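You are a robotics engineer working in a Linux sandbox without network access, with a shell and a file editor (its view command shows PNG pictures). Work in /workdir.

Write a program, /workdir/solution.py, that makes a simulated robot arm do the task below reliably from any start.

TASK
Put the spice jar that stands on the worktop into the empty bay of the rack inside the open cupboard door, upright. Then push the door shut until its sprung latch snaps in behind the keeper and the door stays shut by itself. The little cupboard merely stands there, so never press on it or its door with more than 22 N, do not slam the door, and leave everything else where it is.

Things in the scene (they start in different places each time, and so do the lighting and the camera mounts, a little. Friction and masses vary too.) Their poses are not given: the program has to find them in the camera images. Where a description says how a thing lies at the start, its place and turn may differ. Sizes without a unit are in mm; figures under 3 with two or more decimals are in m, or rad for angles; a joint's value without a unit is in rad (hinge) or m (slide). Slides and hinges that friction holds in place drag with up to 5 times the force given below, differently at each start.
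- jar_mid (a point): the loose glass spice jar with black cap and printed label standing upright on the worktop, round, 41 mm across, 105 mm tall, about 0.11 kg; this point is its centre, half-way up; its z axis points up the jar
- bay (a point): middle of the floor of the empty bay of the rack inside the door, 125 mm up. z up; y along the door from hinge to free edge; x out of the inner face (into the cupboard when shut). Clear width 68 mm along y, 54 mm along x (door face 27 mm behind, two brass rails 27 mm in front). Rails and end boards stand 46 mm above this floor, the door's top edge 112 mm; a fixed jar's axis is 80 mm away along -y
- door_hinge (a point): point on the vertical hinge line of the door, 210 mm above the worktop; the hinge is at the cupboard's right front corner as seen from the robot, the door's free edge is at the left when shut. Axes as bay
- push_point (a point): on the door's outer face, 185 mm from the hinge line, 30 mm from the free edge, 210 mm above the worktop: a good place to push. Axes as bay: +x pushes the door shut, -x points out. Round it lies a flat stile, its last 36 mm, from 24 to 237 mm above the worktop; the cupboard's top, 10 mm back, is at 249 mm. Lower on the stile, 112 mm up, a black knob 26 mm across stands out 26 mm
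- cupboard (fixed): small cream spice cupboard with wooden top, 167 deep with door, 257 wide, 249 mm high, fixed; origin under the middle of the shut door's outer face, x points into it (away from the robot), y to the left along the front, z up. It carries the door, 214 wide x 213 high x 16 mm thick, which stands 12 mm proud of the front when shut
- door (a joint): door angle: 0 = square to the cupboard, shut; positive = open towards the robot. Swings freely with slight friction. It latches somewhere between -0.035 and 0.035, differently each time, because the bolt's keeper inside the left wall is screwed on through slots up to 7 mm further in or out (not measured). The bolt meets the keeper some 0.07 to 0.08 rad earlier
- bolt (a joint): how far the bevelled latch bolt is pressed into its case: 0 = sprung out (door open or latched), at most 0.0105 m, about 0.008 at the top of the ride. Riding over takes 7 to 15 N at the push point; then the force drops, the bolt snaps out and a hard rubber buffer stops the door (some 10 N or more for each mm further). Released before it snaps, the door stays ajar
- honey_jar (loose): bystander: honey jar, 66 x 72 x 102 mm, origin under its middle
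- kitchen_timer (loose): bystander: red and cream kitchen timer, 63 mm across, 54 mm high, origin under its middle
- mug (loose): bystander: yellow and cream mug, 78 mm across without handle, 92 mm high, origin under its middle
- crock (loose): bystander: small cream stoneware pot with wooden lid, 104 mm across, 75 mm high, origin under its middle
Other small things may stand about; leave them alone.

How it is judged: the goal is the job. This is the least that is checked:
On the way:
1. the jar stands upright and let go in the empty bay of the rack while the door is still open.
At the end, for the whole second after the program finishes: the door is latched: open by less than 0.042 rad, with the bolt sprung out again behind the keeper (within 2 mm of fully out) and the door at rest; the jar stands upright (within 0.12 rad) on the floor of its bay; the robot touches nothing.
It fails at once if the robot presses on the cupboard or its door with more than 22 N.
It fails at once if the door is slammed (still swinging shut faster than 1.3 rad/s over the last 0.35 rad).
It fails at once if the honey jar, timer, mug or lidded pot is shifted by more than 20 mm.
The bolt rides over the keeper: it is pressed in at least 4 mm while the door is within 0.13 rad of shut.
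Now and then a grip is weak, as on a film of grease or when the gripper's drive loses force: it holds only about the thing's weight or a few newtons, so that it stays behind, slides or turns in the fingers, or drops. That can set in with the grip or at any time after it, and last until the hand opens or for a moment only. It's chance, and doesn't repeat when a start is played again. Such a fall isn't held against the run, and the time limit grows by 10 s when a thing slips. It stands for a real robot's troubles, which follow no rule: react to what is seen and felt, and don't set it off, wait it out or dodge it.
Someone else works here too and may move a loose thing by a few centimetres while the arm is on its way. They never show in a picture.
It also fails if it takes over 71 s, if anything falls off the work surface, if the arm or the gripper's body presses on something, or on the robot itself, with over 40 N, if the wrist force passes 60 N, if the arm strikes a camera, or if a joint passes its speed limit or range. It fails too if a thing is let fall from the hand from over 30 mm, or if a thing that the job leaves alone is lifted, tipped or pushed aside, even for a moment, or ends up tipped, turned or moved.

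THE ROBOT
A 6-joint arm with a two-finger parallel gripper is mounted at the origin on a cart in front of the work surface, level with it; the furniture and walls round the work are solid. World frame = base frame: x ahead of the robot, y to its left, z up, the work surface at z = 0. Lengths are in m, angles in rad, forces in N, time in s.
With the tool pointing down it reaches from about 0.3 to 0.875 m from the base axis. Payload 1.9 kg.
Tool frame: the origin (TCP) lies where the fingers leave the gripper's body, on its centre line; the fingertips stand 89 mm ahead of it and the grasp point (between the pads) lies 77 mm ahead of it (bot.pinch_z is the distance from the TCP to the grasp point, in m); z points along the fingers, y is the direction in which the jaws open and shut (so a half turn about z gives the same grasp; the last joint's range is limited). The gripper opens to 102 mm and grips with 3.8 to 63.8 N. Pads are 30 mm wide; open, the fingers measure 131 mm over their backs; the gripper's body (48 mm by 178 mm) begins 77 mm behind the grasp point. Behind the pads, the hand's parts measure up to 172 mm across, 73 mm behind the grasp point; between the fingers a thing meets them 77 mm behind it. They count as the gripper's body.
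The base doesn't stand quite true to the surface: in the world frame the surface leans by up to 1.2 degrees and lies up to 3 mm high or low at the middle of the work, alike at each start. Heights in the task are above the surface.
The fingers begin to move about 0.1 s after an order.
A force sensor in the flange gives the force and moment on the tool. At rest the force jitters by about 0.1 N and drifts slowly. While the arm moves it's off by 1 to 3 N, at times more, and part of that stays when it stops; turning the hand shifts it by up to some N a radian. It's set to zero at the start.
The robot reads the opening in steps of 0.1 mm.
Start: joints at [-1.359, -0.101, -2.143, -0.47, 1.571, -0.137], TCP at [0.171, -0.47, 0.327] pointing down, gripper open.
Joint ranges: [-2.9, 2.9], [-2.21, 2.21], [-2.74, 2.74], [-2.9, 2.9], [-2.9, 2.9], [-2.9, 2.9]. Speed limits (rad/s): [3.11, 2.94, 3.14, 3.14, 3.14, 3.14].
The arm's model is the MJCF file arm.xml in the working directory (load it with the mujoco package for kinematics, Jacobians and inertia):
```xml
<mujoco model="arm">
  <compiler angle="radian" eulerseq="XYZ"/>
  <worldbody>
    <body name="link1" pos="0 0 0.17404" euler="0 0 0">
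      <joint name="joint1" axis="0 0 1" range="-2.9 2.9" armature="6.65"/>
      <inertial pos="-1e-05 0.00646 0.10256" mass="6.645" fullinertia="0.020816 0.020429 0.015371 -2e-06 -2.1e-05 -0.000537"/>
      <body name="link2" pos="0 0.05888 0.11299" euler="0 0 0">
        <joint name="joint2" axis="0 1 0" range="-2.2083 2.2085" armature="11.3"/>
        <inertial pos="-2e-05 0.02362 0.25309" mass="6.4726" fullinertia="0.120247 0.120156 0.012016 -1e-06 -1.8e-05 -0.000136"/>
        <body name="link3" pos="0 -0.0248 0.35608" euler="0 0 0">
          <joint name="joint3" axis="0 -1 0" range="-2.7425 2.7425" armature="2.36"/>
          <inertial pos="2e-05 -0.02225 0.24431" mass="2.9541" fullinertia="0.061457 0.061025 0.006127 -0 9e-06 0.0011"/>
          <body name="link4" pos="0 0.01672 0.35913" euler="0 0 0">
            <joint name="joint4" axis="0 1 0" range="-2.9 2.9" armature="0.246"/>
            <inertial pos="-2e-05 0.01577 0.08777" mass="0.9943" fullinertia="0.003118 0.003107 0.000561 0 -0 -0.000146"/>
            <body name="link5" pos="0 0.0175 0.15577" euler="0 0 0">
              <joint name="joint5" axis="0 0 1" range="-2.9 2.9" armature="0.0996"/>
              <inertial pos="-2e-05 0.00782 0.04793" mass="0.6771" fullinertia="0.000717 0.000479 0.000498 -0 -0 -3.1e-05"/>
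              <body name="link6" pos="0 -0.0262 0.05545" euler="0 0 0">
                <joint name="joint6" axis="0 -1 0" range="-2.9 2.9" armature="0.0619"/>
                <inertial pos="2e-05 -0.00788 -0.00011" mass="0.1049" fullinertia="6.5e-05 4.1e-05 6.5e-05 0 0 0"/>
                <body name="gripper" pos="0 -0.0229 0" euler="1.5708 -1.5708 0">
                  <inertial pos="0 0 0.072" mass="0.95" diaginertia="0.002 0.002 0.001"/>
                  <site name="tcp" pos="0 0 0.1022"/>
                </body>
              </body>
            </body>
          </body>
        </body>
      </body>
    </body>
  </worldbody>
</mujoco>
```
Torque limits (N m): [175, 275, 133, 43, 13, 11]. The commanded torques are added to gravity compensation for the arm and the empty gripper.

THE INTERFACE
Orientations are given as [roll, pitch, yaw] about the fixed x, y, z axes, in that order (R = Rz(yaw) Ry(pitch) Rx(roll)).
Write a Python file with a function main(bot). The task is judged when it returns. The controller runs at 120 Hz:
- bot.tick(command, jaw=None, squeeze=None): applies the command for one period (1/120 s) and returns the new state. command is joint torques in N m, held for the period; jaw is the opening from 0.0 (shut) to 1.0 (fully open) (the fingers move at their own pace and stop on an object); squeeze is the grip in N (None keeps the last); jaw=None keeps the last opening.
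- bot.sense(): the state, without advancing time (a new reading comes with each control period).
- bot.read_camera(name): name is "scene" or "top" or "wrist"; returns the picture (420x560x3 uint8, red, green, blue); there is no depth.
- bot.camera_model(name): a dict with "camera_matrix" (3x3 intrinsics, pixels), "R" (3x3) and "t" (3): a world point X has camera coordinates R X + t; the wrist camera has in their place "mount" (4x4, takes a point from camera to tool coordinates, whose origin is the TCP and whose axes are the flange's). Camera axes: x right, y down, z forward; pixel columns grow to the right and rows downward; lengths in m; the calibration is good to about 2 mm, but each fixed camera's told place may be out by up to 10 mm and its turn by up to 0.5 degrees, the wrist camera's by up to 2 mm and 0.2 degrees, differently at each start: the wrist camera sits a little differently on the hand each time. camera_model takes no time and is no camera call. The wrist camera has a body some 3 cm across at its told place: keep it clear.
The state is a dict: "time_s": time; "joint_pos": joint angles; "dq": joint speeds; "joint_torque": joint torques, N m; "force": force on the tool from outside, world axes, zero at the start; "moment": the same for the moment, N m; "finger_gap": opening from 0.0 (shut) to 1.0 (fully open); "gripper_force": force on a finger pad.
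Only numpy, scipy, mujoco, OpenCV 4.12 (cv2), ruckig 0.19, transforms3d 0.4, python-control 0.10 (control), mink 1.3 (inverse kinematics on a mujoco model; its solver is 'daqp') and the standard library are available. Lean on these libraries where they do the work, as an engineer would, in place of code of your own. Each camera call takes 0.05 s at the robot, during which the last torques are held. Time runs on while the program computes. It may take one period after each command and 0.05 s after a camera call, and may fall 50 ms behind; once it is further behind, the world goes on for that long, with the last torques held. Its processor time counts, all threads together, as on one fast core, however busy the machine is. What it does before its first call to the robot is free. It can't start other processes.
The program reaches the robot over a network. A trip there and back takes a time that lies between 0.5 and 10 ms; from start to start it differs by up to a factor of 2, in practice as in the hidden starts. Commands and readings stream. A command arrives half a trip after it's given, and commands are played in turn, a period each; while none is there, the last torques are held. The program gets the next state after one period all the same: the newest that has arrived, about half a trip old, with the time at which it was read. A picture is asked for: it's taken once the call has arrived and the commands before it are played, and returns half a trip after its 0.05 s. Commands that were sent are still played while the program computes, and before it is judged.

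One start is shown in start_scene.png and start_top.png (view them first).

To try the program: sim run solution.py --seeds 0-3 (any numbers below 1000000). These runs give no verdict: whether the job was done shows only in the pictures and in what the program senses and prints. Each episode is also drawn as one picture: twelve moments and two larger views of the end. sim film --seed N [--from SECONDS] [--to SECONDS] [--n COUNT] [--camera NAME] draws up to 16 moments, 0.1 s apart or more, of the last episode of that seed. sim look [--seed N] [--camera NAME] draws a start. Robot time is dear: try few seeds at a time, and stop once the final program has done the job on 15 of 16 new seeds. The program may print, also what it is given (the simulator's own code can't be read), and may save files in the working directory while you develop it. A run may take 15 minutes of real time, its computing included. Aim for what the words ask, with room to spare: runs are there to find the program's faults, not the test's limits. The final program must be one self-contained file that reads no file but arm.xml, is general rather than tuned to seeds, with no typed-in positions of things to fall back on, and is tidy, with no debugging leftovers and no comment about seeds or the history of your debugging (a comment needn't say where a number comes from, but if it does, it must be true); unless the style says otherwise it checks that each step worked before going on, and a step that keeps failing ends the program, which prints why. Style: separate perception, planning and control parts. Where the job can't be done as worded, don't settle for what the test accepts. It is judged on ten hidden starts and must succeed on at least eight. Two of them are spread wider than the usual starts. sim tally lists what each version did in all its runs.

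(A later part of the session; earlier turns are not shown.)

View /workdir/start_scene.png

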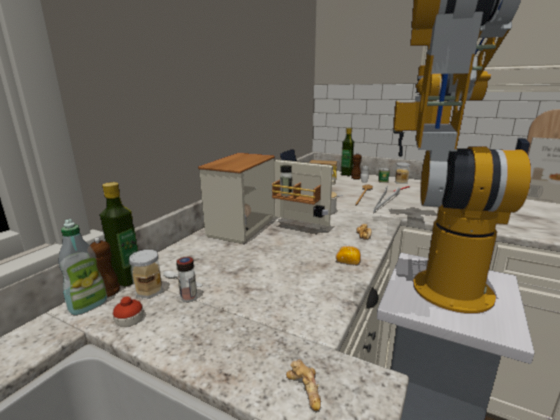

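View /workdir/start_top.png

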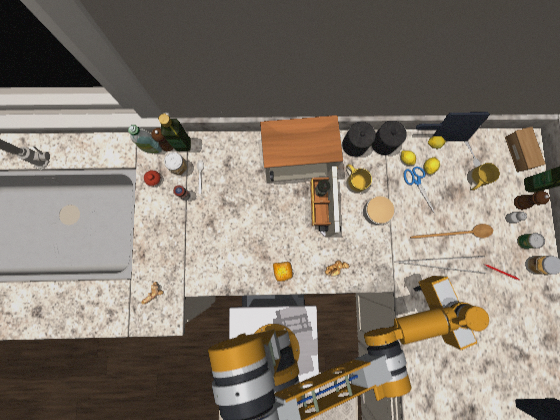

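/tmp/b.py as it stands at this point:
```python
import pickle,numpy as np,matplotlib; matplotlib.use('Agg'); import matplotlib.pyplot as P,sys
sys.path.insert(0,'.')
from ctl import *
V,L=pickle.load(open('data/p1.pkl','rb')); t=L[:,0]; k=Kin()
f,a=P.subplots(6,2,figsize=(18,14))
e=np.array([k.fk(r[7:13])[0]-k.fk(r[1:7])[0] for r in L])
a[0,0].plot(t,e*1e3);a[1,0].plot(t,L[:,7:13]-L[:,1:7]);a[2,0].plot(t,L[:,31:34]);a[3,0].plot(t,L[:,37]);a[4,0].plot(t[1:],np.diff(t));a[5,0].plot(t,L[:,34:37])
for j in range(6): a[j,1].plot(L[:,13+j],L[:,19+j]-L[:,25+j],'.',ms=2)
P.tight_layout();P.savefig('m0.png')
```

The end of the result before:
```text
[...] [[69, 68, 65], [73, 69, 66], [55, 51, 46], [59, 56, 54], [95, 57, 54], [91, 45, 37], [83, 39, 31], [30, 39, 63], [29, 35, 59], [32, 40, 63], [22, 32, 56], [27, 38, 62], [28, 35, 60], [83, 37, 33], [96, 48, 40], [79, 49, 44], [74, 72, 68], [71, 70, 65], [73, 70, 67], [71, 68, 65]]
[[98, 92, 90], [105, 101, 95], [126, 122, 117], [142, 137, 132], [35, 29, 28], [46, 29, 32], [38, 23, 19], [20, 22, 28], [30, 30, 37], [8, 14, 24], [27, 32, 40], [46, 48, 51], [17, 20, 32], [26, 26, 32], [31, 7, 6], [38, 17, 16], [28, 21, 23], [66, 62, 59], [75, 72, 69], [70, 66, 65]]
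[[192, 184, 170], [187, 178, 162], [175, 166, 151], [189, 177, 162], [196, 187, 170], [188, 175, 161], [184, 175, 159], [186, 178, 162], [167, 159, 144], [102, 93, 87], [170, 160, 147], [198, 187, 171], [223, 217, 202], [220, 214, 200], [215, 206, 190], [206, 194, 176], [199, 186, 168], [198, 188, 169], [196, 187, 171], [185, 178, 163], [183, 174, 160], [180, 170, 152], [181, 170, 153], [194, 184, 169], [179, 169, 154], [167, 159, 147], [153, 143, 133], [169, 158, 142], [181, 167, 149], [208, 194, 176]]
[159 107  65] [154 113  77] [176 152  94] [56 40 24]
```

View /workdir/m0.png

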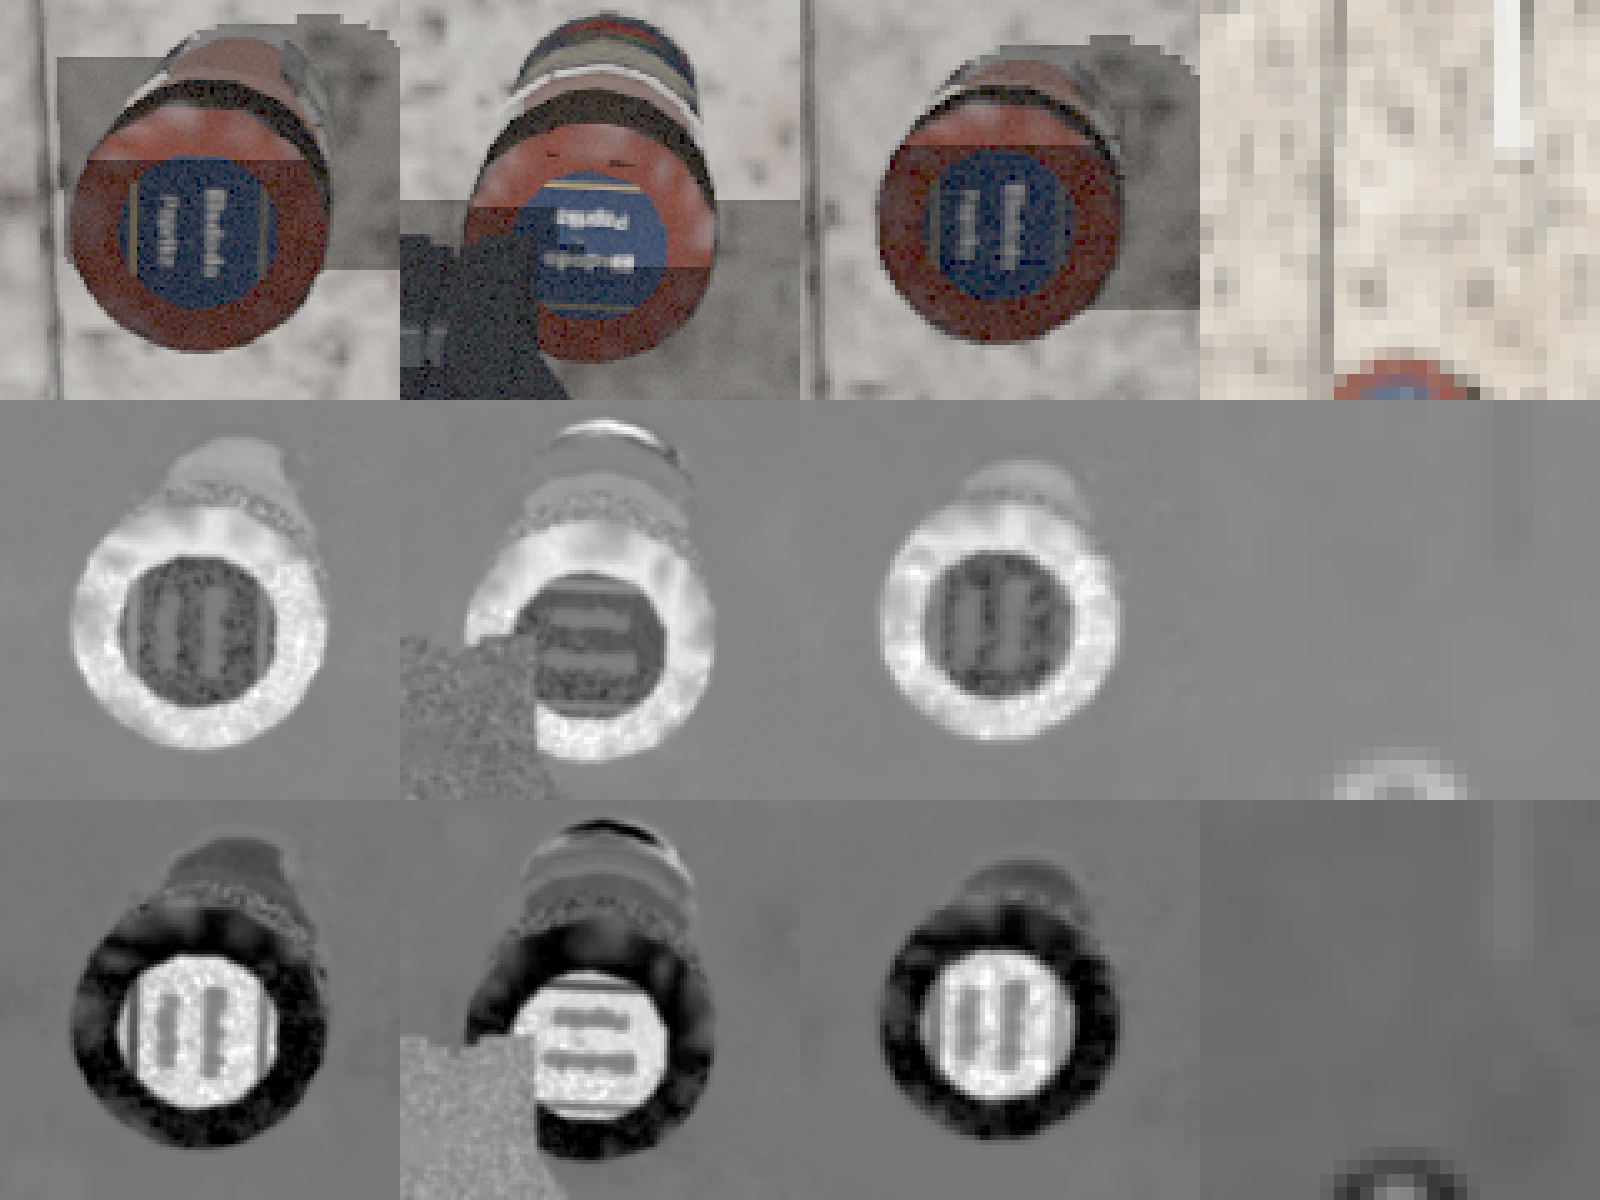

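```bash
cd /workdir; mkdir -p src; cat > src/a_head.py <<'E'
"""Put the spice jar into the door rack of the little cupboard, then latch the door.

Parts: perception (pictures to poses), planning (poses to hand targets),
control (hand targets to torques) and the job, which runs and checks the steps.
Hand poses are given by the grasp point between the pads and the tool's rotation.
"""
import itertools
from collections import deque
from dataclasses import dataclass, replace

import cv2
import mink
import mujoco
import numpy as np
from ruckig import InputParameter, Ruckig, Trajectory
from scipy.ndimage import map_coordinates
from scipy.optimize import least_squares
from scipy.spatial.transform import Rotation

UP = np.array([0.0, 0.0, 1.0])

JAR_HEIGHT = 0.105
JAR_RADIUS = 0.0205
CAP_RING = (0.0119, 0.0197)         # inner and outer radius of the red ring on the cap

# Cupboard frame: under the middle of the shut door's outer face, x into the cupboard.
TOP_BOX = ((0.010, 0.167), (-0.1285, 0.1285), (0.243, 0.2485))
HINGE = np.array([-0.002, -0.1085, 0.0])

# Door frame: on the hinge line at worktop level, x out of the inner face, y along the door.
DOOR_OUTER_X = 0.002
BAY = np.array([0.0447, 0.142, 0.125])
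RAIL_HEIGHT = 0.046                 # above the floor of the bay
RACK_BOXES = (
    ((0.0177, 0.077), (0.022, 0.182), (0.119, 0.125)),      # floor
    ((0.0177, 0.077), (0.022, 0.028), (0.119, 0.171)),      # end board at the hinge
    ((0.0177, 0.077), (0.102, 0.108), (0.119, 0.171)),      # divider
    ((0.0177, 0.077), (0.176, 0.182), (0.119, 0.171)),      # end board at the free edge
    ((0.0717, 0.077), (0.023, 0.181), (0.164, 0.166)),      # upper rail
)


class StepFailed(Exception):
    """A step did not have the effect it should have."""


def rot_z(angle):
    return Rotation.from_euler("z", angle).as_matrix()


def box_corners(box):
    return np.array(list(itertools.product(*box)))


@dataclass(frozen=True)
class Cupboard:
    """Pose of the cupboard in the world, and the angle of its door."""
    x: float
    y: float
    yaw: float
    door: float
    z: float = 0.0

    def from_body(self, points):
        return np.asarray(points) @ rot_z(self.yaw).T + [self.x, self.y, self.z]

    def from_door(self, points):
        return np.asarray(points) @ rot_z(self.door_yaw).T + self.from_body(HINGE)

    def with_door(self, angle):
        return replace(self, door=angle)

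    @property
    def door_yaw(self):
        return self.yaw + self.door

    def wooden_boxes(self):
        """Corners of the top and of the rack's parts, in the world."""
        rack = self.from_door([box_corners(box) for box in RACK_BOXES])
        return np.concatenate([[self.from_body(box_corners(TOP_BOX))], rack])


E
cat > src/b_perc.py <<'E'
# ------------------------------------------------------------------ perception

WOOD_WARMTH = 0.38                  # log(red / blue) between the worktop's and the wood's
HAND_ROW = 345                      # the gripper's body fills the wrist picture below this row


class View:
    """A picture with its camera. Colours are log ratios, which shadows hardly change."""

    def __init__(self, image, model, tcp_pose=None):
        self.image = image
        self.K = np.asarray(model["camera_matrix"])
        self.rows = image.shape[0]
        if tcp_pose is None:
            self.R, self.t = np.asarray(model["R"]), np.asarray(model["t"])
        else:
            to_camera = np.linalg.inv(tcp_pose @ np.asarray(model["mount"]))
            self.R, self.t = to_camera[:3, :3], to_camera[:3, 3]
            self.rows = HAND_ROW
        self.centre = -self.R.T @ self.t
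        r, g, b = cv2.split(cv2.log(cv2.GaussianBlur(image.astype(np.float32), (0, 0), 0.7) + 4))
        grey = ((np.abs(r - b) < 0.35) & (g > np.log(60)))[::4, ::4]
        self.brightness = g
        self.warmth = r - b - np.median((r - b)[::4, ::4][grey])
        self.redness = r - g - np.median((r - g)[::4, ::4][grey])

    def project(self, points):
        pixels = (np.asarray(points) @ self.R.T + self.t) @ self.K.T
        return pixels[..., :2] / pixels[..., 2:]

    def sees(self, pixels, margin=0):
        return np.all((pixels > margin)
                      & (pixels < [self.image.shape[1] - 1 - margin, self.rows - margin]), axis=-1)

    def sample(self, channel, pixels):
        return map_coordinates(channel, [pixels[..., 1], pixels[..., 0]], order=1, mode="nearest")

    def plan(self, channel, grid, height):
        """The channel as a map of the level plane at this height, and where it is known."""
        to_world = np.array([[0, grid.cell, grid.x0], [grid.cell, 0, grid.y0],
                             [0, 0, height], [0, 0, 1]])
        H = self.K @ np.c_[self.R, self.t] @ to_world
        flags = cv2.WARP_INVERSE_MAP | cv2.INTER_LINEAR
        seen = channel[:self.rows]
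        return (cv2.warpPerspective(seen, H, grid.shape[::-1], flags=flags),
                cv2.warpPerspective(np.ones_like(seen), H, grid.shape[::-1], flags=flags) > 0.99)

    def silhouette(self, solids):
        """Mask of the pixels covered by convex solids, each given by its corners."""
        mask = np.zeros(self.image.shape[:2], np.uint8)
        for corners in solids:
            hull = cv2.convexHull(self.project(corners).astype(np.float32))
            cv2.fillConvexPoly(mask, np.round(hull * 16).astype(np.int32), 1, shift=4)
        return mask


@dataclass(frozen=True)
class Grid:
    """Square cells over the worktop: rows run along x, columns along y."""
    x0: float
    y0: float
    cell: float
    shape: tuple

    @staticmethod
    def around(point, reach, cell):
        n = round(reach / cell)
        return Grid(point[0] - n * cell, point[1] - n * cell, cell, (2 * n + 1, 2 * n + 1))

    def to_world(self, row, column):
        return np.array([self.x0 + row * self.cell, self.y0 + column * self.cell])

    def lookup(self, values, points):
        cells = (np.asarray(points)[..., :2] - [self.x0, self.y0]) / self.cell
        return map_coordinates(values, [cells[..., 0], cells[..., 1]], order=1, mode="nearest")


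WORKSPACE = Grid(0.15, -0.75, 0.003, (270, 500))


def disc(radius):
    size = 2 * round(radius) + 1
    return cv2.getStructuringElement(cv2.MORPH_ELLIPSE, (size, size))


def find_cupboard(top):
    """Rough cupboard pose from the overhead picture: its wooden top, then its rack."""
    wood = ((top.warmth > WOOD_WARMTH) & (top.redness > 0.15) & (top.warmth < 1.5))
    wood = wood.astype(np.float32)
    mask = (top.plan(wood, WORKSPACE, TOP_BOX[2][1])[0] > 0.5).astype(np.uint8)
    mask = cv2.morphologyEx(mask, cv2.MORPH_OPEN, disc(0.04 / WORKSPACE.cell))
    size = np.ptp(TOP_BOX[:2], axis=1)
    found = []
    for contour in cv2.findContours(mask, cv2.RETR_EXTERNAL, cv2.CHAIN_APPROX_NONE)[0]:
        corners = np.array([WORKSPACE.to_world(row, column)
                            for column, row in cv2.boxPoints(cv2.minAreaRect(contour))])
        short, long = sorted(np.diff(corners[:3], axis=0), key=np.linalg.norm)
        misfit = np.abs(np.linalg.norm([short, long], axis=1) - size).max()
        found.append((misfit, corners.mean(axis=0), np.arctan(short[1] / short[0])))
    if not found or min(f[0] for f in found) > 0.04:
        raise StepFailed("the cupboard's wooden top is not in the overhead picture")
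    _, middle, yaw = min(found, key=lambda f: f[0])
    x, y = middle - np.mean(TOP_BOX[0]) * rot_z(yaw)[:2, 0]

    (x0, x1), (y0, y1), _ = RACK_BOXES[0]
    floor = box_corners((np.linspace(x0, x1, 8), np.linspace(y0, y1, 20), [BAY[2] + 0.02]))
    guesses = [Cupboard(x, y, yaw, door) for door in np.arange(0.4, 2.4, 0.02)]
    cover = [top.sample(wood, top.project(c.from_door(floor))).mean() for c in guesses]
    if max(cover) < 0.3:
        raise StepFailed("the rack of the open door is not in the overhead picture")
    return guesses[int(np.argmax(cover))]


def find_edges(view, channel, pixels, normals, reach, min_drop):
    """Along each normal, the place where the channel drops most, and whether it drops enough."""
    offsets = np.arange(-reach - 2, reach + 2.1, 0.5)
    values = view.sample(channel, pixels[:, None] + offsets[:, None] * normals[:, None])
    drop, offsets = values[:, :-6] - values[:, 6:], offsets[3:-3]
    peak = drop.max(axis=1, keepdims=True)
    near_peak = np.abs(offsets - offsets[drop.argmax(axis=1), None]) <= 2
    weight = np.clip(drop - 0.6 * peak, 0, None) * near_peak + 1e-9
    shift = weight @ offsets / weight.sum(axis=1)
    return pixels + shift[:, None] * normals, peak[:, 0] > min_drop


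def wood_outline(view, cupboard, hidden):
    """Points on the outline of the wooden parts: (box, corner weights, outward normal)."""
    boxes = cupboard.wooden_boxes()
    covered = view.silhouette(boxes) | hidden
    owners, weights, normals = [], [], []
    for k, corners in enumerate(view.project(boxes)):
        hull = cv2.convexHull(corners.astype(np.float32), returnPoints=False)[:, 0]
        for i, j in zip(hull, np.roll(hull, -1)):
            edge = corners[j] - corners[i]
            length = np.linalg.norm(edge)
            if length < 12:
                continue
            normal = np.array([edge[1], -edge[0]]) / length
            normal *= np.sign(normal @ (corners[i] - corners.mean(axis=0)))
            share = np.arange(5, length - 5, 4)[:, None] / length
            weights.append((1 - share) * np.eye(8)[i] + share * np.eye(8)[j])
            owners += [k] * len(share)
            normals += [normal] * len(share)
    owners, weights, normals = np.array(owners), np.concatenate(weights), np.array(normals)
    pixels = view.project(np.einsum("nc,ncd->nd", weights, boxes[owners]))
    keep = view.sees(pixels, 6) & (view.sample(covered, pixels + 3 * normals) == 0)
    return owners[keep], weights[keep], normals[keep]


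def align_cupboard(view, guess):
    """Shift a rough pose over the worktop until its wooden parts cover the picture's."""
    pad = 70
    wood = np.where(view.warmth[:view.rows] > WOOD_WARMTH, 1, -1).astype(np.float32)
    model = view.silhouette(guess.wooden_boxes())[:view.rows].astype(np.float32)
    score = cv2.matchTemplate(np.pad(wood, pad), model[pad:-pad, pad:-pad], cv2.TM_CCORR)
    shift = np.array(cv2.minMaxLoc(score[pad:-pad, pad:-pad])[3]) - pad
    bay = guess.from_door(BAY + RAIL_HEIGHT * UP)
    per_mm = view.project(bay + 0.001 * np.eye(3)[:2]) - view.project(bay)
    dx, dy = 0.001 * np.linalg.solve(per_mm.T, shift)
    return replace(guess, x=guess.x + dx, y=guess.y + dy)


def fit_cupboard(view, guess, free, reaches, occluders=()):
    """Fit the free fields of the pose to the outline of the wood in a wrist picture."""
    hidden = view.silhouette(occluders)
    cupboard = guess
    for reach in reaches:
        owners, weights, normals = wood_outline(view, cupboard, hidden)

        def outline(pose):
            return view.project(np.einsum("nc,ncd->nd", weights, pose.wooden_boxes()[owners]))

        def posed(values):
            return replace(guess, **dict(zip(free, values)))

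        def misfit(values):
            return np.sum((outline(posed(values)) - edges) * normals, axis=1)[good]

        edges, good = find_edges(view, view.warmth, outline(cupboard), normals, reach, 0.25)
        on_rack = owners[good] > 0
        if on_rack.sum() < 25:
            raise StepFailed("too little of the rack is in the wrist picture")
        fit = least_squares(misfit, [getattr(cupboard, name) for name in free], loss="cauchy",
                            f_scale=reach / 5, x_scale=0.01, max_nfev=8)
        cupboard = posed(fit.x)
    if np.sum(np.abs(fit.fun[on_rack]) < 1.5) < 0.45 * np.sum(owners > 0):
        raise StepFailed("the rack's model does not fit the wrist picture")
    return cupboard


def locate_cupboard(view, guess):
    return fit_cupboard(view, align_cupboard(view, guess), ("x", "y", "z", "yaw", "door"),
                        (20, 12, 6, 3))


def find_cap(view, grid, height):
    """Best match of the cap's red ring and blue label on a level plane: (point, score)."""
    n = round(0.026 / grid.cell)
    radius = np.hypot(*np.mgrid[-n:n + 1, -n:n + 1]) * grid.cell
    red, known = view.plan(np.clip(view.redness, -0.3, 0.6), grid, height)
    warm, _ = view.plan(np.clip(view.warmth, -0.5, 0.6), grid, height)

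    def mean(channel, inner, outer):
        kernel = ((radius >= inner) & (radius < outer)).astype(np.float32)
        support = cv2.filter2D(known.astype(np.float32), -1, kernel)
        return cv2.filter2D(channel * known, -1, kernel) / np.maximum(support, 0.35 * kernel.sum())

    ring, label = mean(red, *CAP_RING), mean(warm, 0, CAP_RING[0])
    score = np.minimum(ring - 0.5 * mean(red, 0.022, 0.026), 0.15 - label)
    row, column = np.unravel_index(np.argmax(score), score.shape)
    return np.r_[grid.to_world(row, column), height], score[row, column]


def fit_cap(view, guess):
    """Centre of the level cap, its height too, from the ring's edges; None if they do not fit."""
    angles = np.linspace(0, 2 * np.pi, 72, endpoint=False)
    spokes = np.c_[np.cos(angles), np.sin(angles), 0 * angles]
    rim = np.r_[CAP_RING[0] * spokes, CAP_RING[1] * spokes]
    off_ring = 0.001 * np.r_[-spokes, spokes]
    centre = guess
    for reach_mm in (3.5, 2.0, 1.2):
        pixels = view.project(centre + rim)
        normals = view.project(centre + rim + off_ring) - pixels
        scale = np.linalg.norm(normals, axis=1, keepdims=True)
        normals /= scale
        reach = max(2, round(reach_mm * scale.mean()))
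        edges, good = find_edges(view, view.redness, pixels, normals, reach, 0.2)
        good &= view.sees(edges, 2)
        if good.sum() < 40:
            return None
        fit = least_squares(
            lambda c: np.sum((view.project(c + rim) - edges) * normals, axis=1)[good],
            centre, loss="cauchy", f_scale=reach / 4, x_scale=0.01, max_nfev=8)
        centre = fit.x
    return centre if np.sum(np.abs(fit.fun) < 1.2) >= 45 else None


def locate_cap(view, near, reach, lower=(0.0,)):
    """The upright jar's cap within reach of a point, tried at several heights; or None."""
    grid = Grid.around(near, reach + 0.03, 0.001)
    matches = [find_cap(view, grid, near[2] - drop) for drop in lower]
    for point, score in sorted(matches, key=lambda match: -match[1]):
        cap = fit_cap(view, point) if score > 0.15 else None
        if cap is not None:
            return cap
    return None


E
cat > /tmp/t1.py <<'E'
import pickle,time,sys
exec(open('src/a_head.py').read()+open('src/b_perc.py').read())
np.set_printoptions(precision=4,suppress=True)
V,L=pickle.load(open('data/p1.pkl','rb'))
def mk(v):
    T=np.eye(4);T[:3,3],T[:3,:3]=v['fk']
    return View(v['im'],v['cam'],T if v['name']=='wrist' else None)
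t=time.process_time(); top=mk(V[0]); c=find_cupboard(top); print(c,find_cap(top,WORKSPACE,.105),time.process_time()-t)
for i in (2,4,5):
  for d in [(0,0),(.02,.015),(-.02,.02)]:
    t=time.process_time(); print(i,locate_cupboard(mk(V[i]),replace(c,x=c.x+d[0],y=c.y+d[1],door=c.door+d[0]*3)),time.process_time()-t)
for i in (8,9,10,12):
    t=time.process_time(); v=mk(V[i]); print(locate_cap(v,np.array([.49,.28,.105]),.06),find_cap(v,Grid.around([.49,.28],.09,.001),.105),time.process_time()-t)
for s in range(24):
    top=View(cv2.imread(f'looks/top_{s}.png')[...,::-1],V[0]['cam']); c=find_cupboard(top); print(s,np.array([c.x,c.y,c.yaw,c.door]),find_cap(top,WORKSPACE,.105))
E
python /tmp/t1.py
```

```text
Cupboard(x=np.float64(0.6236993533995827), y=np.float64(0.028260081212044385), yaw=np.float32(-0.19739519), door=np.float64(1.4000000000000008), z=0.0) (array([0.492, 0.279, 0.105]), np.float32(0.32951286)) 0.30700858799999997
2 Cupboard(x=np.float64(0.616509293957352), y=np.float64(0.027749495529133784), yaw=np.float64(-0.17772086432530626), door=np.float64(1.4202096684872383), z=np.float64(0.0010531748615280267)) 0.08617052999999997
2 Cupboard(x=np.float64(0.6166125446006664), y=np.float64(0.027720140126062564), yaw=np.float64(-0.17886211490086995), door=np.float64(1.4212441988166242), z=np.float64(0.0010455389636966415)) 0.08336788400000006
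2 Cupboard(x=np.float64(0.6165099707518868), y=np.float64(0.02774954164978961), yaw=np.float64(-0.17772664188946707), door=np.float64(1.4202160640975081), z=np.float64(0.0010524978309684166)) 0.08721401200000001
4 Cupboard(x=np.float64(0.6177041662265681), y=np.float64(0.026584260316495873), yaw=np.float64(-0.17665787343531095), door=np.float64(1.4204246799456886), z=np.float64(0.0012883999090689293)) 0.0876126359999998
4 Cupboard(x=np.float64(0.6177042006808634), y=np.float64(0.02658421407374317), yaw=np.float64(-0.17665870924058102), door=np.float64(1.420425181158371), z=np.float64(0.0012884240348888863)) 0.08692731399999998
4 Cupboard(x=np.float64(0.617712319144166), y=np.float64(0.026583487332569038), yaw=np.float64(-0.17671058280135865), door=np.float64(1.4204950056008034), z=np.float64(0.0012968279683468458)) 0.09634007299999992
5 Cupboard(x=np.float64(0.617770261477447), y=np.float64(0.02642993571618947), yaw=np.float64(-0.1770761279365886), door=np.float64(1.4201402114037016), z=np.float64(0.0010906784696791223)) 0.08685211100000023
5 Cupboard(x=np.float64(0.6177739117409884), y=np.float64(0.026435678234703996), yaw=np.float64(-0.17707659940659687), door=np.float64(1.4201959187783884), z=np.float64(0.0010843090606083875)) 0.0863230159999997
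5 Cupboard(x=np.float64(0.6177881855692477), y=np.float64(0.026415842319409813), yaw=np.float64(-0.1772082749054288), door=np.float64(1.420247761871075), z=np.float64(0.0010572053934721159)) 0.08750730700000009
[0.4821 0.2796 0.1016] (array([0.483, 0.279, 0.105]), np.float32(0.48022428)) 0.1367846850000003
[0.4825 0.2792 0.1057] (array([0.482, 0.279, 0.105]), np.float32(0.49087423)) 0.1389033839999998
[0.4831 0.2788 0.1092] (array([0.482, 0.279, 0.105]), np.float32(0.44337147)) 0.14009230800000028
[0.4851 0.277  0.1075] (array([0.485, 0.276, 0.105]), np.float32(0.4016599)) 0.1375674029999998
0 [ 0.6237  0.0283 -0.1974  1.4   ] (array([0.492, 0.279, 0.105]), np.float32(0.32794428))
1 [0.6345 0.11   0.1799 1.44  ] (array([0.492, 0.426, 0.105]), np.float32(0.3129739))
2 [ 0.6078 -0.0843 -0.1185  1.3   ] (array([0.447, 0.351, 0.105]), np.float32(0.32890946))
3 [0.6187 0.0049 0.0416 1.44  ] (array([0.561, 0.345, 0.105]), np.float32(0.3006958))
4 [ 0.5947 -0.0556 -0.1185  1.48  ] (array([0.468, 0.27 , 0.105]), np.float32(0.3478918))
5 [ 0.6234  0.1283 -0.0697  1.26  ] (array([0.465, 0.252, 0.105]), np.float32(0.35599026))
6 [ 0.6348 -0.0248 -0.0788  1.44  ] (array([0.492, 0.336, 0.105]), np.float32(0.20382273))
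7 [ 0.6475  0.1013 -0.0788  1.5   ] (array([0.432, 0.243, 0.105]), np.float32(0.3487072))
8 [0.6135 0.0361 0.1171 1.26  ] (array([0.474, 0.3  , 0.105]), np.float32(0.36964208))
9 [ 0.6167 -0.003   0.0928  1.22  ] (array([0.426, 0.153, 0.105]), np.float32(0.34665918))
10 [ 0.6186  0.0295 -0.1049  1.38  ] (array([0.456, 0.249, 0.105]), np.float32(0.20613678))
11 [ 0.6105  0.0066 -0.1839  1.52  ] (array([0.474, 0.171, 0.105]), np.float32(0.32270077))
12 [ 0.6298  0.1248 -0.1504  1.48  ] (array([0.444, 0.303, 0.105]), np.float32(0.3413607))
13 [ 0.6594 -0.0332 -0.0588  1.48  ] (array([0.57 , 0.135, 0.105]), np.float32(0.22103953))
14 [ 0.5586 -0.085   0.1622  1.42  ] (array([0.444, 0.369, 0.105]), np.float32(0.33149475))
15 [ 0.636  -0.0195 -0.1651  1.36  ] (array([0.462, 0.252, 0.105]), np.float32(0.22872892))
16 [ 0.6328 -0.1113 -0.0588  1.24  ] (array([0.543, 0.141, 0.105]), np.float32(0.35477895))
17 [ 0.614  -0.0798 -0.0263  1.44  ] (array([0.567, 0.138, 0.105]), np.float32(0.22195306))
18 [ 0.6318 -0.0065 -0.155   1.36  ] (array([0.423, 0.267, 0.105]), np.float32(0.3326875))
19 [ 0.6167  0.0372 -0.1275  1.36  ] (array([0.531, 0.375, 0.105]), np.float32(0.19766514))
20 [ 0.6399 -0.0461  0.0222  1.46  ] (array([0.537, 0.36 , 0.105]), np.float32(0.31058595))
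21 [ 0.6154 -0.0111 -0.1651  1.44  ] (array([0.462, 0.306, 0.105]), np.float32(0.20390114))
22 [ 0.5895 -0.0315 -0.      1.28  ] (array([0.477, 0.306, 0.105]), np.float32(0.35585582))
23 [ 0.616  -0.0482 -0.1651  1.46  ] (array([0.447, 0.204, 0.105]), np.float32(0.31162852))
```

```bash
cd /workdir; python - <<'E'
s=open('src/b_perc.py').read()
s=s.replace("cv2.split(cv2.log(cv2.GaussianBlur(image.astype(np.float32), (0, 0), 0.7) + 4))","cv2.split(cv2.GaussianBlur(cv2.log(image.astype(np.float32) + 5), (0, 0), 0.8))")
open('src/b_perc.py','w').write(s)
E
cat >> /tmp/t1.py <<'E'
for s in range(24):
    im=cv2.imread(f'looks/top_{s}.png')[...,::-1].copy();top=View(im,V[0]['cam']); p,sc=find_cap(top,WORKSPACE,.105)
    cv2.circle(im,tuple(top.project(p).astype(int).tolist()),12,(180,180,180),-1); print(s,sc,find_cap(View(im,V[0]['cam']),WORKSPACE,.105))
E
python /tmp/t1.py | sed -n '5p;11,14p;39,70p'
```

```text
4 Cupboard(x=np.float64(0.6176079074001027), y=np.float64(0.026578197746301598), yaw=np.float64(-0.17659613697348336), door=np.float64(1.4195484458971472), z=np.float64(0.001323955696418823)) 0.08552608700000008
[0.4825 0.2795 0.105 ] (array([0.482, 0.279, 0.105]), np.float32(0.48441923)) 0.1358321899999999
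[0.4827 0.2791 0.1068] (array([0.482, 0.279, 0.105]), np.float32(0.49033436)) 0.13770336600000022
[0.4831 0.2789 0.1089] (array([0.482, 0.279, 0.105]), np.float32(0.4386883)) 0.13950298100000014
[0.4851 0.277  0.1078] (array([0.485, 0.276, 0.105]), np.float32(0.39860904)) 0.13792533499999982
0 0.30948353 (array([ 0.27 , -0.744,  0.105]), np.float32(0.09011975))
1 0.3031052 (array([ 0.315, -0.72 ,  0.105]), np.float32(0.095468715))
2 0.31363964 (array([ 0.312, -0.732,  0.105]), np.float32(0.10155827))
3 0.2860861 (array([0.579, 0.384, 0.105]), np.float32(0.109131366))
4 0.33334273 (array([ 0.282, -0.726,  0.105]), np.float32(0.091646075))
5 0.34487048 (array([0.726, 0.39 , 0.105]), np.float32(0.09839806))
6 0.19670683 (array([ 0.3  , -0.747,  0.105]), np.float32(0.10236057))
7 0.33457762 (array([ 0.306, -0.708,  0.105]), np.float32(0.09946636))
8 0.35118124 (array([0.543, 0.501, 0.105]), np.float32(0.089475736))
9 0.3349981 (array([ 0.279, -0.738,  0.105]), np.float32(0.09139443))
10 0.19670942 (array([ 0.309, -0.699,  0.105]), np.float32(0.10322872))
11 0.3079586 (array([ 0.255, -0.735,  0.105]), np.float32(0.103679165))
12 0.32490817 (array([ 0.264, -0.705,  0.105]), np.float32(0.10044815))
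13 0.21031144 (array([0.555, 0.459, 0.105]), np.float32(0.07391983))
14 0.31136993 (array([ 0.318, -0.75 ,  0.105]), np.float32(0.083578095))
15 0.21726866 (array([0.597, 0.423, 0.105]), np.float32(0.07764642))
16 0.33223853 (array([ 0.294, -0.729,  0.105]), np.float32(0.10331552))
17 0.20896392 (array([ 0.309, -0.741,  0.105]), np.float32(0.08368687))
18 0.3188892 (array([ 0.291, -0.738,  0.105]), np.float32(0.09815668))
19 0.18933828 (array([ 0.294, -0.726,  0.105]), np.float32(0.10535528))
20 0.29385334 (array([ 0.327, -0.729,  0.105]), np.float32(0.09622046))
21 0.19187225 (array([ 0.249, -0.705,  0.105]), np.float32(0.099651724))
22 0.33522117 (array([ 0.252, -0.735,  0.105]), np.float32(0.09655456))
23 0.30016056 (array([ 0.279, -0.75 ,  0.105]), np.float32(0.11675928))
```

```bash
cd /workdir; cat >> src/b_perc.py <<'E'
def clutter_distance(top, jar_outline):
    """Map of the distance to the nearest coloured thing other than the jar."""
    coloured = (np.abs(top.warmth) > 0.4) | (np.abs(top.redness) > 0.25)
    coloured &= cv2.dilate(top.silhouette([jar_outline]), disc(3)) == 0
    occupied = (top.plan(coloured.astype(np.float32), WORKSPACE, 0.05)[0] > 0.5).astype(np.uint8)
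    occupied = cv2.morphologyEx(occupied, cv2.MORPH_OPEN, disc(1))
    return cv2.distanceTransform(1 - occupied, cv2.DIST_L2, 5) * WORKSPACE.cell


E
cat >> src/a_head.py <<'E'
def jar_outline(cap, axis=UP, margin=0.0):
    """Points on the two rims of the jar, given its cap and the axis from bottom to cap."""
    across = Rotation.align_vectors([axis], [UP])[0].as_matrix()[:, :2]
    angles = np.linspace(0, 2 * np.pi, 16, endpoint=False)
    rim = (JAR_RADIUS + margin) * np.c_[np.cos(angles), np.sin(angles)] @ across.T
    return np.r_[cap + margin * axis + rim, cap - (JAR_HEIGHT + margin) * axis + rim]


E
cat > src/c_plan.py <<'E'
# -------------------------------------------------------------------- planning

GRIP_DEPTH = 0.033                  # grasp point below the top of the cap
PICK_GAP = 0.080
RELEASE_GAP = 0.058
CLEAR_HEIGHT = 0.285                # grasp point height at which the empty hand clears the cupboard
CLUTTER_HEIGHT = 0.115
PUSH_RADIUS = 0.195                 # middle of the door's outer stile
PUSH_HEIGHT = 0.207
PUSH_TILT = 0.3                     # the fingertips lead, so nothing else nears the cupboard
FINGER_CORNER = np.array([0.015, 0.0, 0.012])       # leading edge of the shut fingers, tool axes

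BODY_BOX = ((0.010, 0.167), (-0.1285, 0.1285), (0.0, 0.249))
DOOR_BOXES = (((-0.025, 0.018), (0.0, 0.215), (0.024, 0.237)),      # leaf and knob
              ((0.018, 0.077), (0.022, 0.182), (0.119, 0.230)),     # rack and its jar
              ((0.018, 0.045), (0.170, 0.228), (0.045, 0.100)))     # latch


def hand_rotation(yaw, tilt=0.0):
    """Tool pointing down with its x axis at this yaw; tilt swings the fingers towards +x."""
    return Rotation.from_euler("ZYX", [yaw, -tilt, np.pi]).as_matrix()


def hand_points(gap):
    """Points on the fingers and on the rest of the hand, tool axes, from the grasp point."""
    back = gap / 2 + 0.0145
    tips = box_corners(((-0.015, 0.015), (-back, -gap / 2, gap / 2, back), (0.012, -0.015)))
    shanks = box_corners(((-0.015, 0.015), (-back - 0.012, back + 0.012), (-0.045,)))
    body = box_corners(((-0.024, 0.024), np.linspace(-0.089, 0.089, 7), (-0.073, -0.11, -0.15)))
    camera = box_corners(((0.054, 0.084), (0.01, 0.04), (-0.145, -0.175)))
    return np.r_[tips, shanks, body, camera]


def box_distance(points, box):
    low, high = np.transpose(box)
    outside = np.maximum(low - points, points - high)
    return np.linalg.norm(np.maximum(outside, 0), axis=-1) + np.minimum(outside.max(axis=-1), 0)


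def cupboard_clearance(points, cupboard):
    """Least distance of the points from the cupboard and its door."""
    in_body = (points - cupboard.from_body(0 * UP)) @ rot_z(cupboard.yaw)
    in_door = (points - cupboard.from_door(0 * UP)) @ rot_z(cupboard.door_yaw)
    return min(box_distance(in_body, BODY_BOX).min(),
               *(box_distance(in_door, box).min() for box in DOOR_BOXES))


def clutter_clearance(points, clutter):
    return np.maximum(WORKSPACE.lookup(clutter, points), points[:, 2] - CLUTTER_HEIGHT).min()


def choose_pick_yaw(cap, cupboard, clutter):
    """The yaw nearest to the one for the rack that leaves the descending hand room."""
    def merit(yaw):
        points = cap - GRIP_DEPTH * UP + hand_points(PICK_GAP) @ hand_rotation(yaw).T
        swept = np.concatenate([points + rise * UP for rise in (0, 0.04, 0.08)])
        return (2 * min(cupboard_clearance(swept, cupboard), 0.04)
                + min(clutter_clearance(points, clutter), 0.05)
                - 0.004 * abs(yaw - cupboard.door_yaw))
    return max(cupboard.door_yaw + np.arange(-2.4, 0.9, 0.1), key=merit)


def rack_view_pose(cupboard):
    """Camera straight above the rack, with the cupboard's top in the picture too."""
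    return cupboard.from_door([BAY[0] - 0.06, 0.095, 0.31]), hand_rotation(cupboard.door_yaw)


def push_pose(cupboard, angle, back=0.0, hand_angle=None):
    """Hand pose with the fingertips this far back from the stile of the door at this angle."""
    hand_angle = angle if hand_angle is None else hand_angle
    rotation = hand_rotation(cupboard.yaw + hand_angle, PUSH_TILT)
    tip = cupboard.with_door(angle).from_door([DOOR_OUTER_X - back, PUSH_RADIUS, PUSH_HEIGHT])
    return tip - rotation @ FINGER_CORNER, rotation


E
cat > src/d_ctl.py <<'E'
# --------------------------------------------------------------------- control

PERIOD = 1 / 120
MAX_GAP = 0.102


class Model:
    """Kinematics and dynamics of the arm."""

    def __init__(self):
        self.model = mujoco.MjModel.from_xml_path("arm.xml")
        self.model.opt.gravity[:] = 0       # the robot compensates gravity itself
        self.data = mujoco.MjData(self.model)
        self.configuration = mink.Configuration(self.model)
        self.task = mink.FrameTask("tcp", "site", position_cost=1.0, orientation_cost=0.3)
        self.inertia = np.zeros((6, 6))

    def tcp_pose(self, q):
        self.configuration.update(q)
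        return self.configuration.get_transform_frame_to_world("tcp", "site").as_matrix()

    def solve(self, tcp, rotation, q):
        """Joint angles near q for a TCP pose; None if there are none within the ranges."""
        self.configuration.update(q)
        self.task.set_target(
            mink.SE3.from_rotation_and_translation(mink.SO3.from_matrix(rotation), tcp))
        for _ in range(30):
            step = mink.solve_ik(self.configuration, [self.task], 1.0, "daqp", 1e-6, limits=[])
            size = np.abs(step).max()
            self.configuration.integrate_inplace(step / max(1.0, size / 0.3), 1.0)
            if size < 2e-3:
                q = self.configuration.q
                return q if np.all(np.abs(q) < self.model.jnt_range[:, 1] - 0.08) else None
        return None

    def dynamics(self, q, dq):
        """Inertia matrix and velocity-dependent torques."""
        self.data.qpos[:], self.data.qvel[:] = q, dq
        mujoco.mj_forward(self.model, self.data)
        mujoco.mj_fullM(self.model, self.data, self.inertia)
        return self.inertia, self.data.qfrc_bias


class Arm:
    """Computed-torque servo with jerk-limited moves, the gripper and the senses."""

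    KP, KD, KI = 350.0, 30.0, 5.0
    WRIST_KP = np.array([0, 0, 0, 20.0, 20.0, 15.0])
    WRIST_KD = np.array([0, 0, 0, 0.5, 0.5, 0.4])
    DRY_FRICTION = np.array([2.0, 2.3, 1.4, 0.6, 0.14, 0.12])
    VISCOUS_FRICTION = np.array([2.0, 2.5, 1.4, 0.35, 0.15, 0.1])

    def __init__(self, bot, model):
        self.bot, self.model = bot, model
        self.state = bot.sense()
        self.setpoints = deque([np.array(self.state["joint_pos"])] * 3, maxlen=3)
        self.point, self.rotation = self.measured_pose()
        self.integral = np.zeros(6)
        self.forces = deque([np.zeros(3)], maxlen=18)
        self.force_zero = np.zeros(3)
        self.jaw, self.squeeze = 1.0, 30.0

    @property
    def time(self):
        return self.state["time_s"]

    @property
    def gap(self):
        return self.state["finger_gap"] * MAX_GAP

    @property
    def force(self):
        """Force on the tool since it was last zeroed, lightly smoothed."""
        return np.mean(list(self.forces)[-3:], axis=0) - self.force_zero

    def measured_pose(self):
        pose = self.model.tcp_pose(self.state["joint_pos"])
        return pose[:3, 3] + self.bot.pinch_z * pose[:3, 2], pose[:3, :3]

    def joints_for(self, point, rotation):
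        tcp = point - self.bot.pinch_z * rotation[:, 2]
        return self.model.solve(tcp, rotation, self.setpoints[-1])

    def servo(self, q):
        """One control period. Feedback uses the previous setpoint, as readings come late."""
        if q is None:
            raise StepFailed("the hand's target is out of the arm's reach")
        self.setpoints.append(q)
        before, now, after = self.setpoints
        speed = (after - before) / (2 * PERIOD)
        acceleration = (after - 2 * now + before) / PERIOD ** 2
        inertia, bias = self.model.dynamics(now, speed)
        error = (before + now) / 2 - self.state["joint_pos"]
        speed_error = (now - before) / PERIOD - self.state["dq"]
        spring = inertia @ (self.KP * error) + self.WRIST_KP * error
        damper = inertia @ (self.KD * speed_error) + self.WRIST_KD * speed_error
        friction = self.DRY_FRICTION * np.tanh(speed / 0.005) + self.VISCOUS_FRICTION * speed
        self.integral += self.KI * PERIOD * spring
        self.send(inertia @ acceleration + bias + friction + spring + damper + self.integral)

    def send(self, torque):
        self.state = self.bot.tick(torque, jaw=self.jaw, squeeze=self.squeeze)
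        self.forces.append(np.array(self.state["force"]))

    def hold(self, seconds):
        for _ in range(round(seconds / PERIOD)):
            self.servo(self.setpoints[-1])

    def zero_force(self):
        self.hold(0.25)
        self.force_zero = np.mean(self.forces, axis=0)

    def progress(self, length, speed, acceleration, stop=None):
        """Shares of a path, one per period; brakes early once stop() holds."""
        self.stopped = False
        if length < 1e-5:
            return
        generator, order, output = Ruckig(1, PERIOD), InputParameter(1), OutputParameter(1)
        order.current_position, order.target_position = [0.0], [length]
        order.max_velocity, order.max_acceleration = [speed], [acceleration]
        order.max_jerk = [8 * acceleration]
        result = Result.Working
        while result == Result.Working:
            if stop is not None and not self.stopped and stop():
                self.stopped = True
                order.control_interface = ControlInterface.Velocity
                order.max_acceleration, order.max_jerk = [2.5], [80.0]
            result = generator.update(order, output)
            output.pass_to_input(order)
            yield min(output.new_position[0] / length, 1.0)

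    def follow(self, path, length, speed, acceleration=0.7, stop=None):
        """Move the hand along path(share). True if stop() ended the move."""
        for share in self.progress(length, speed, acceleration, stop):
            point, rotation = path(share)
            self.servo(self.joints_for(point, rotation))
            self.point, self.rotation = point, rotation
        return self.stopped

    def move(self, point, rotation=None, speed=0.25, acceleration=0.7, stop=None):
        """Straight move of the grasp point. True if stop() ended the move."""
        start, start_rotation = self.point, self.rotation
        rotation = start_rotation if rotation is None else rotation
        turn = Rotation.from_matrix(rotation @ start_rotation.T).as_rotvec()

        def path(share):
            return (start + share * (point - start),
                    Rotation.from_rotvec(share * turn).as_matrix() @ start_rotation)

        length = max(np.linalg.norm(point - start), 0.17 * np.linalg.norm(turn))
        return self.follow(path, length, speed, acceleration, stop)

    def swing(self, point, rotation):
        """Move in joint space, for long ways high above the worktop."""
        start, goal = self.setpoints[-1], self.joints_for(point, rotation)
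        if goal is None:
            raise StepFailed("the hand's target is out of the arm's reach")
        for share in self.progress(np.abs(goal - start).max(), 1.4, 3.0):
            self.servo(start + share * (goal - start))
        self.point, self.rotation = point, rotation

    def set_gap(self, gap, wait=True):
        """Order an opening, and wait until the fingers have come to rest."""
        self.jaw = gap / MAX_GAP
        if wait:
            self.hold(0.2)
            for _ in range(25):
                before = self.gap
                self.hold(0.06)
                if abs(self.gap - before) < 0.0003:
                    break

    def picture(self, name, settle=0.15):
        """A picture at rest. The torque left on is too small to overcome the joints' friction."""
        self.hold(settle)
        self.send(np.clip(self.integral, -0.4 * self.DRY_FRICTION, 0.4 * self.DRY_FRICTION))
        image = self.bot.read_camera(name)
        self.state = self.bot.sense()
        tcp_pose = self.model.tcp_pose(self.state["joint_pos"]) if name == "wrist" else None
        return View(image, self.bot.camera_model(name), tcp_pose)


E
sed -i 's/^from ruckig import .*/from ruckig import ControlInterface, InputParameter, OutputParameter, Result, Ruckig/' src/a_head.py
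cat > src/e_job.py <<'E'
# ------------------------------------------------------------------------- job

class Job:
    def __init__(self, arm):
        self.arm = arm

    def say(self, text):
        print(f"{self.arm.time:5.1f} s  {text}")

    def run(self):
        arm = self.arm
        top = arm.picture("top", 0)
        self.cupboard = find_cupboard(top)
        cap, score = find_cap(top, WORKSPACE, JAR_HEIGHT)
        clutter = clutter_distance(top, jar_outline(cap))
        self.say(f"{self.cupboard} {cap} {score}")
        arm.swing(*rack_view_pose(self.cupboard))
        self.cupboard = c = locate_cupboard(arm.picture("wrist"), self.cupboard)
        self.say(f"{c}")
        R = hand_rotation(choose_pick_yaw(cap, c, clutter))
        arm.move(np.r_[cap[:2], CLEAR_HEIGHT] - 0.03 * R[:, 0], R)
        cap = locate_cap(arm.picture("wrist"), cap, 0.09)
        self.say(f"cap {cap}")
        cap[2] = c.z + JAR_HEIGHT
        R = hand_rotation(choose_pick_yaw(cap, c, clutter))
        arm.set_gap(PICK_GAP, False)
        arm.move(np.r_[cap[:2], CLEAR_HEIGHT], R)
        arm.move(cap + 0.03 * UP)
        cap = locate_cap(arm.picture("wrist"), cap, 0.05)
        self.say(f"cap {cap}")
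        arm.move(cap + 0.03 * UP)
        arm.zero_force()
        self.say(arm.move(cap - GRIP_DEPTH * UP, speed=0.08, stop=lambda: arm.force[2] > 6))
        cap = locate_cap(arm.picture("wrist"), cap, 0.02)
        self.say(f"cap {cap}")
        arm.set_gap(0)
        def inhand():
            v = arm.picture("wrist")
            p, R = arm.measured_pose()
            cap = locate_cap(v, p + GRIP_DEPTH * UP, 0.015, (0, 0.012, 0.024))
            self.say(f"in hand {None if cap is None else (cap - p) @ R} gap {arm.gap:.4f} {arm.state['gripper_force']:.1f}")
            return v, cap
        inhand()
        arm.move(arm.point + 0.015 * UP)
        inhand()
        z = BAY[2] + RAIL_HEIGHT + 0.015 + JAR_HEIGHT - GRIP_DEPTH
        arm.move(np.r_[arm.point[:2], z + c.z])
        R = hand_rotation(c.door_yaw)
        arm.move(c.from_door([BAY[0] + 0.065, BAY[1], z]), R)
        v, cap = inhand()
        if cap is None:
            arm.picture("top"); arm.picture("scene")
            return
        arm.move(c.from_door([BAY[0] + 0.004, BAY[1], z]), R)
        v, cap = inhand()
        self.say(fit_cupboard(v, c, ("door",), (8, 3), [jar_outline(cap, margin=0.004)]))
        self.say(fit_cupboard(v, c, ("x", "y"), (8, 3), [jar_outline(cap, margin=0.004)]))
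        arm.move(arm.point + (c.from_door(BAY) - cap) * [1, 1, 0])
        drop = cap[2] - JAR_HEIGHT - c.from_door(BAY)[2]
        arm.zero_force()
        goal = arm.point - drop * UP
        self.say(arm.move(goal + 0.007 * UP, speed=0.04, stop=lambda: arm.force[2] > 4))
        arm.zero_force()
        self.say(arm.move(goal - 0.008 * UP, speed=0.012, stop=lambda: arm.force[2] > 3))
        self.say(f"touch {arm.point - goal}")
        inhand()
        arm.set_gap(RELEASE_GAP)
        arm.move(np.r_[arm.point[:2], CLEAR_HEIGHT])
        arm.set_gap(0.1, False)
        arm.move(*rack_view_pose(c))
        v = arm.picture("wrist")
        cap = locate_cap(v, c.from_door(BAY + JAR_HEIGHT * UP), 0.03)
        self.cupboard = c = fit_cupboard(v, c, ("door",), (20, 8, 3), [jar_outline(cap, margin=0.004)])
        self.say(f"{c} {(cap - c.from_door(BAY)) @ rot_z(c.door_yaw)}")
        arm.set_gap(0, False)
        p, R = push_pose(c, c.door + 0.1)
        arm.move(np.r_[p[:2], CLEAR_HEIGHT], R)
        arm.move(p)
        a0, a1 = c.door + 0.1, 0.19
        arm.follow(lambda s: push_pose(c, a0 + s * (a1 - a0)), (a0 - a1) * PUSH_RADIUS, 0.08, 0.12)
        arm.zero_force()
        n = rot_z(c.yaw)[:, 0]
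        self.peak = 0
        def stop():
            f = -arm.force @ n
            return f > 17.5
        self.say(arm.follow(lambda s: push_pose(c, a1 - s * 0.27, hand_angle=a1), 0.27 * PUSH_RADIUS, 0.008, stop=stop))
        arm.move(arm.point - 0.015 * n, speed=0.03)
        arm.zero_force()
        self.say(arm.move(arm.point + 0.02 * n, speed=0.008, stop=lambda: -arm.force @ n > 4))
        arm.move(arm.point - 0.04 * n)
        arm.picture("wrist"); arm.picture("top")


def main(bot):
    np.set_printoptions(precision=4, suppress=True)
    Job(Arm(bot, Model())).run()
E
cat > src/rec.py <<'E'


_main = main
def main(bot):
    import pickle, time, traceback
    class Rec:
        def __init__(s): s.pinch_z=bot.pinch_z; s.log=[]; s.pics=[]
        def tick(s,c,jaw=None,squeeze=None):
            t=bot.tick(c,jaw=jaw,squeeze=squeeze)
            s.log.append(np.r_[t['time_s'],t['joint_pos'],t['dq'],c,t['force'],t['moment'],t['finger_gap'],t['gripper_force']]); return t
        def sense(s): return bot.sense()
        def camera_model(s,n): return bot.camera_model(n)
        def read_camera(s,n):
            im=bot.read_camera(n); t=bot.sense(); s.pics.append(dict(name=n,im=im,cam=bot.camera_model(n),q=t['joint_pos'],t=t['time_s'])); return im
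    r=Rec()
    try: _main(r)
    except Exception: print(traceback.format_exc())
    finally:
        name='data/r_%06d.pkl'%(int(abs(bot.camera_model('top')['t'][0])*1e8)%1000000)
        print(name); pickle.dump((r.pics,np.array(r.log)),open(name,'wb'))
E
cat > build.sh <<'E'
cat src/a_head.py src/b_perc.py src/c_plan.py src/d_ctl.py src/e_job.py > solution.py; cat solution.py src/rec.py > dev.py
E
sh build.sh; sim run dev.py --seeds 0
```

```text
seed 0: ran (13.42 s, 0.5 s of it while the program computed)
  peaks (forces smoothed over 0.04 s; joint_speed as a share of its limit): {'wrist_N': 1.45, 'joint_speed': 0.45}
  printed:
      0.1 s  Cupboard(x=np.float64(0.6234685771464474), y=np.float64(0.028606359448396096), yaw=np.float32(-0.19739594), door=np.float64(1.4000000000000008), z=0.0) [0.492 0.279 0.105] 0.3108791410923004
      2.0 s  Cupboard(x=np.float64(0.6175310476666971), y=np.float64(0.026476314999562104), yaw=np.float64(-0.17611083753020848), door=np.float64(1.4208319891523227), z=np.float64(0.0011446636621441795))
      4.0 s  cap [0.4836 0.2772 0.1052]
      5.9 s  cap [0.4842 0.277  0.1077]
      7.4 s  False
      7.6 s  cap [0.4844 0.277  0.1085]
      8.2 s  in hand [ 0.0005  0.0004 -0.0348] gap 0.0406 7.2
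      8.9 s  in hand [ 0.001   0.0006 -0.0211] gap 0.0406 7.1
     11.6 s  in hand None gap 0.0005 0.0
    data/r_023632.pkl
seed 0 drawn, picture: /workdir/pics/film_3_0.png
1 run
```

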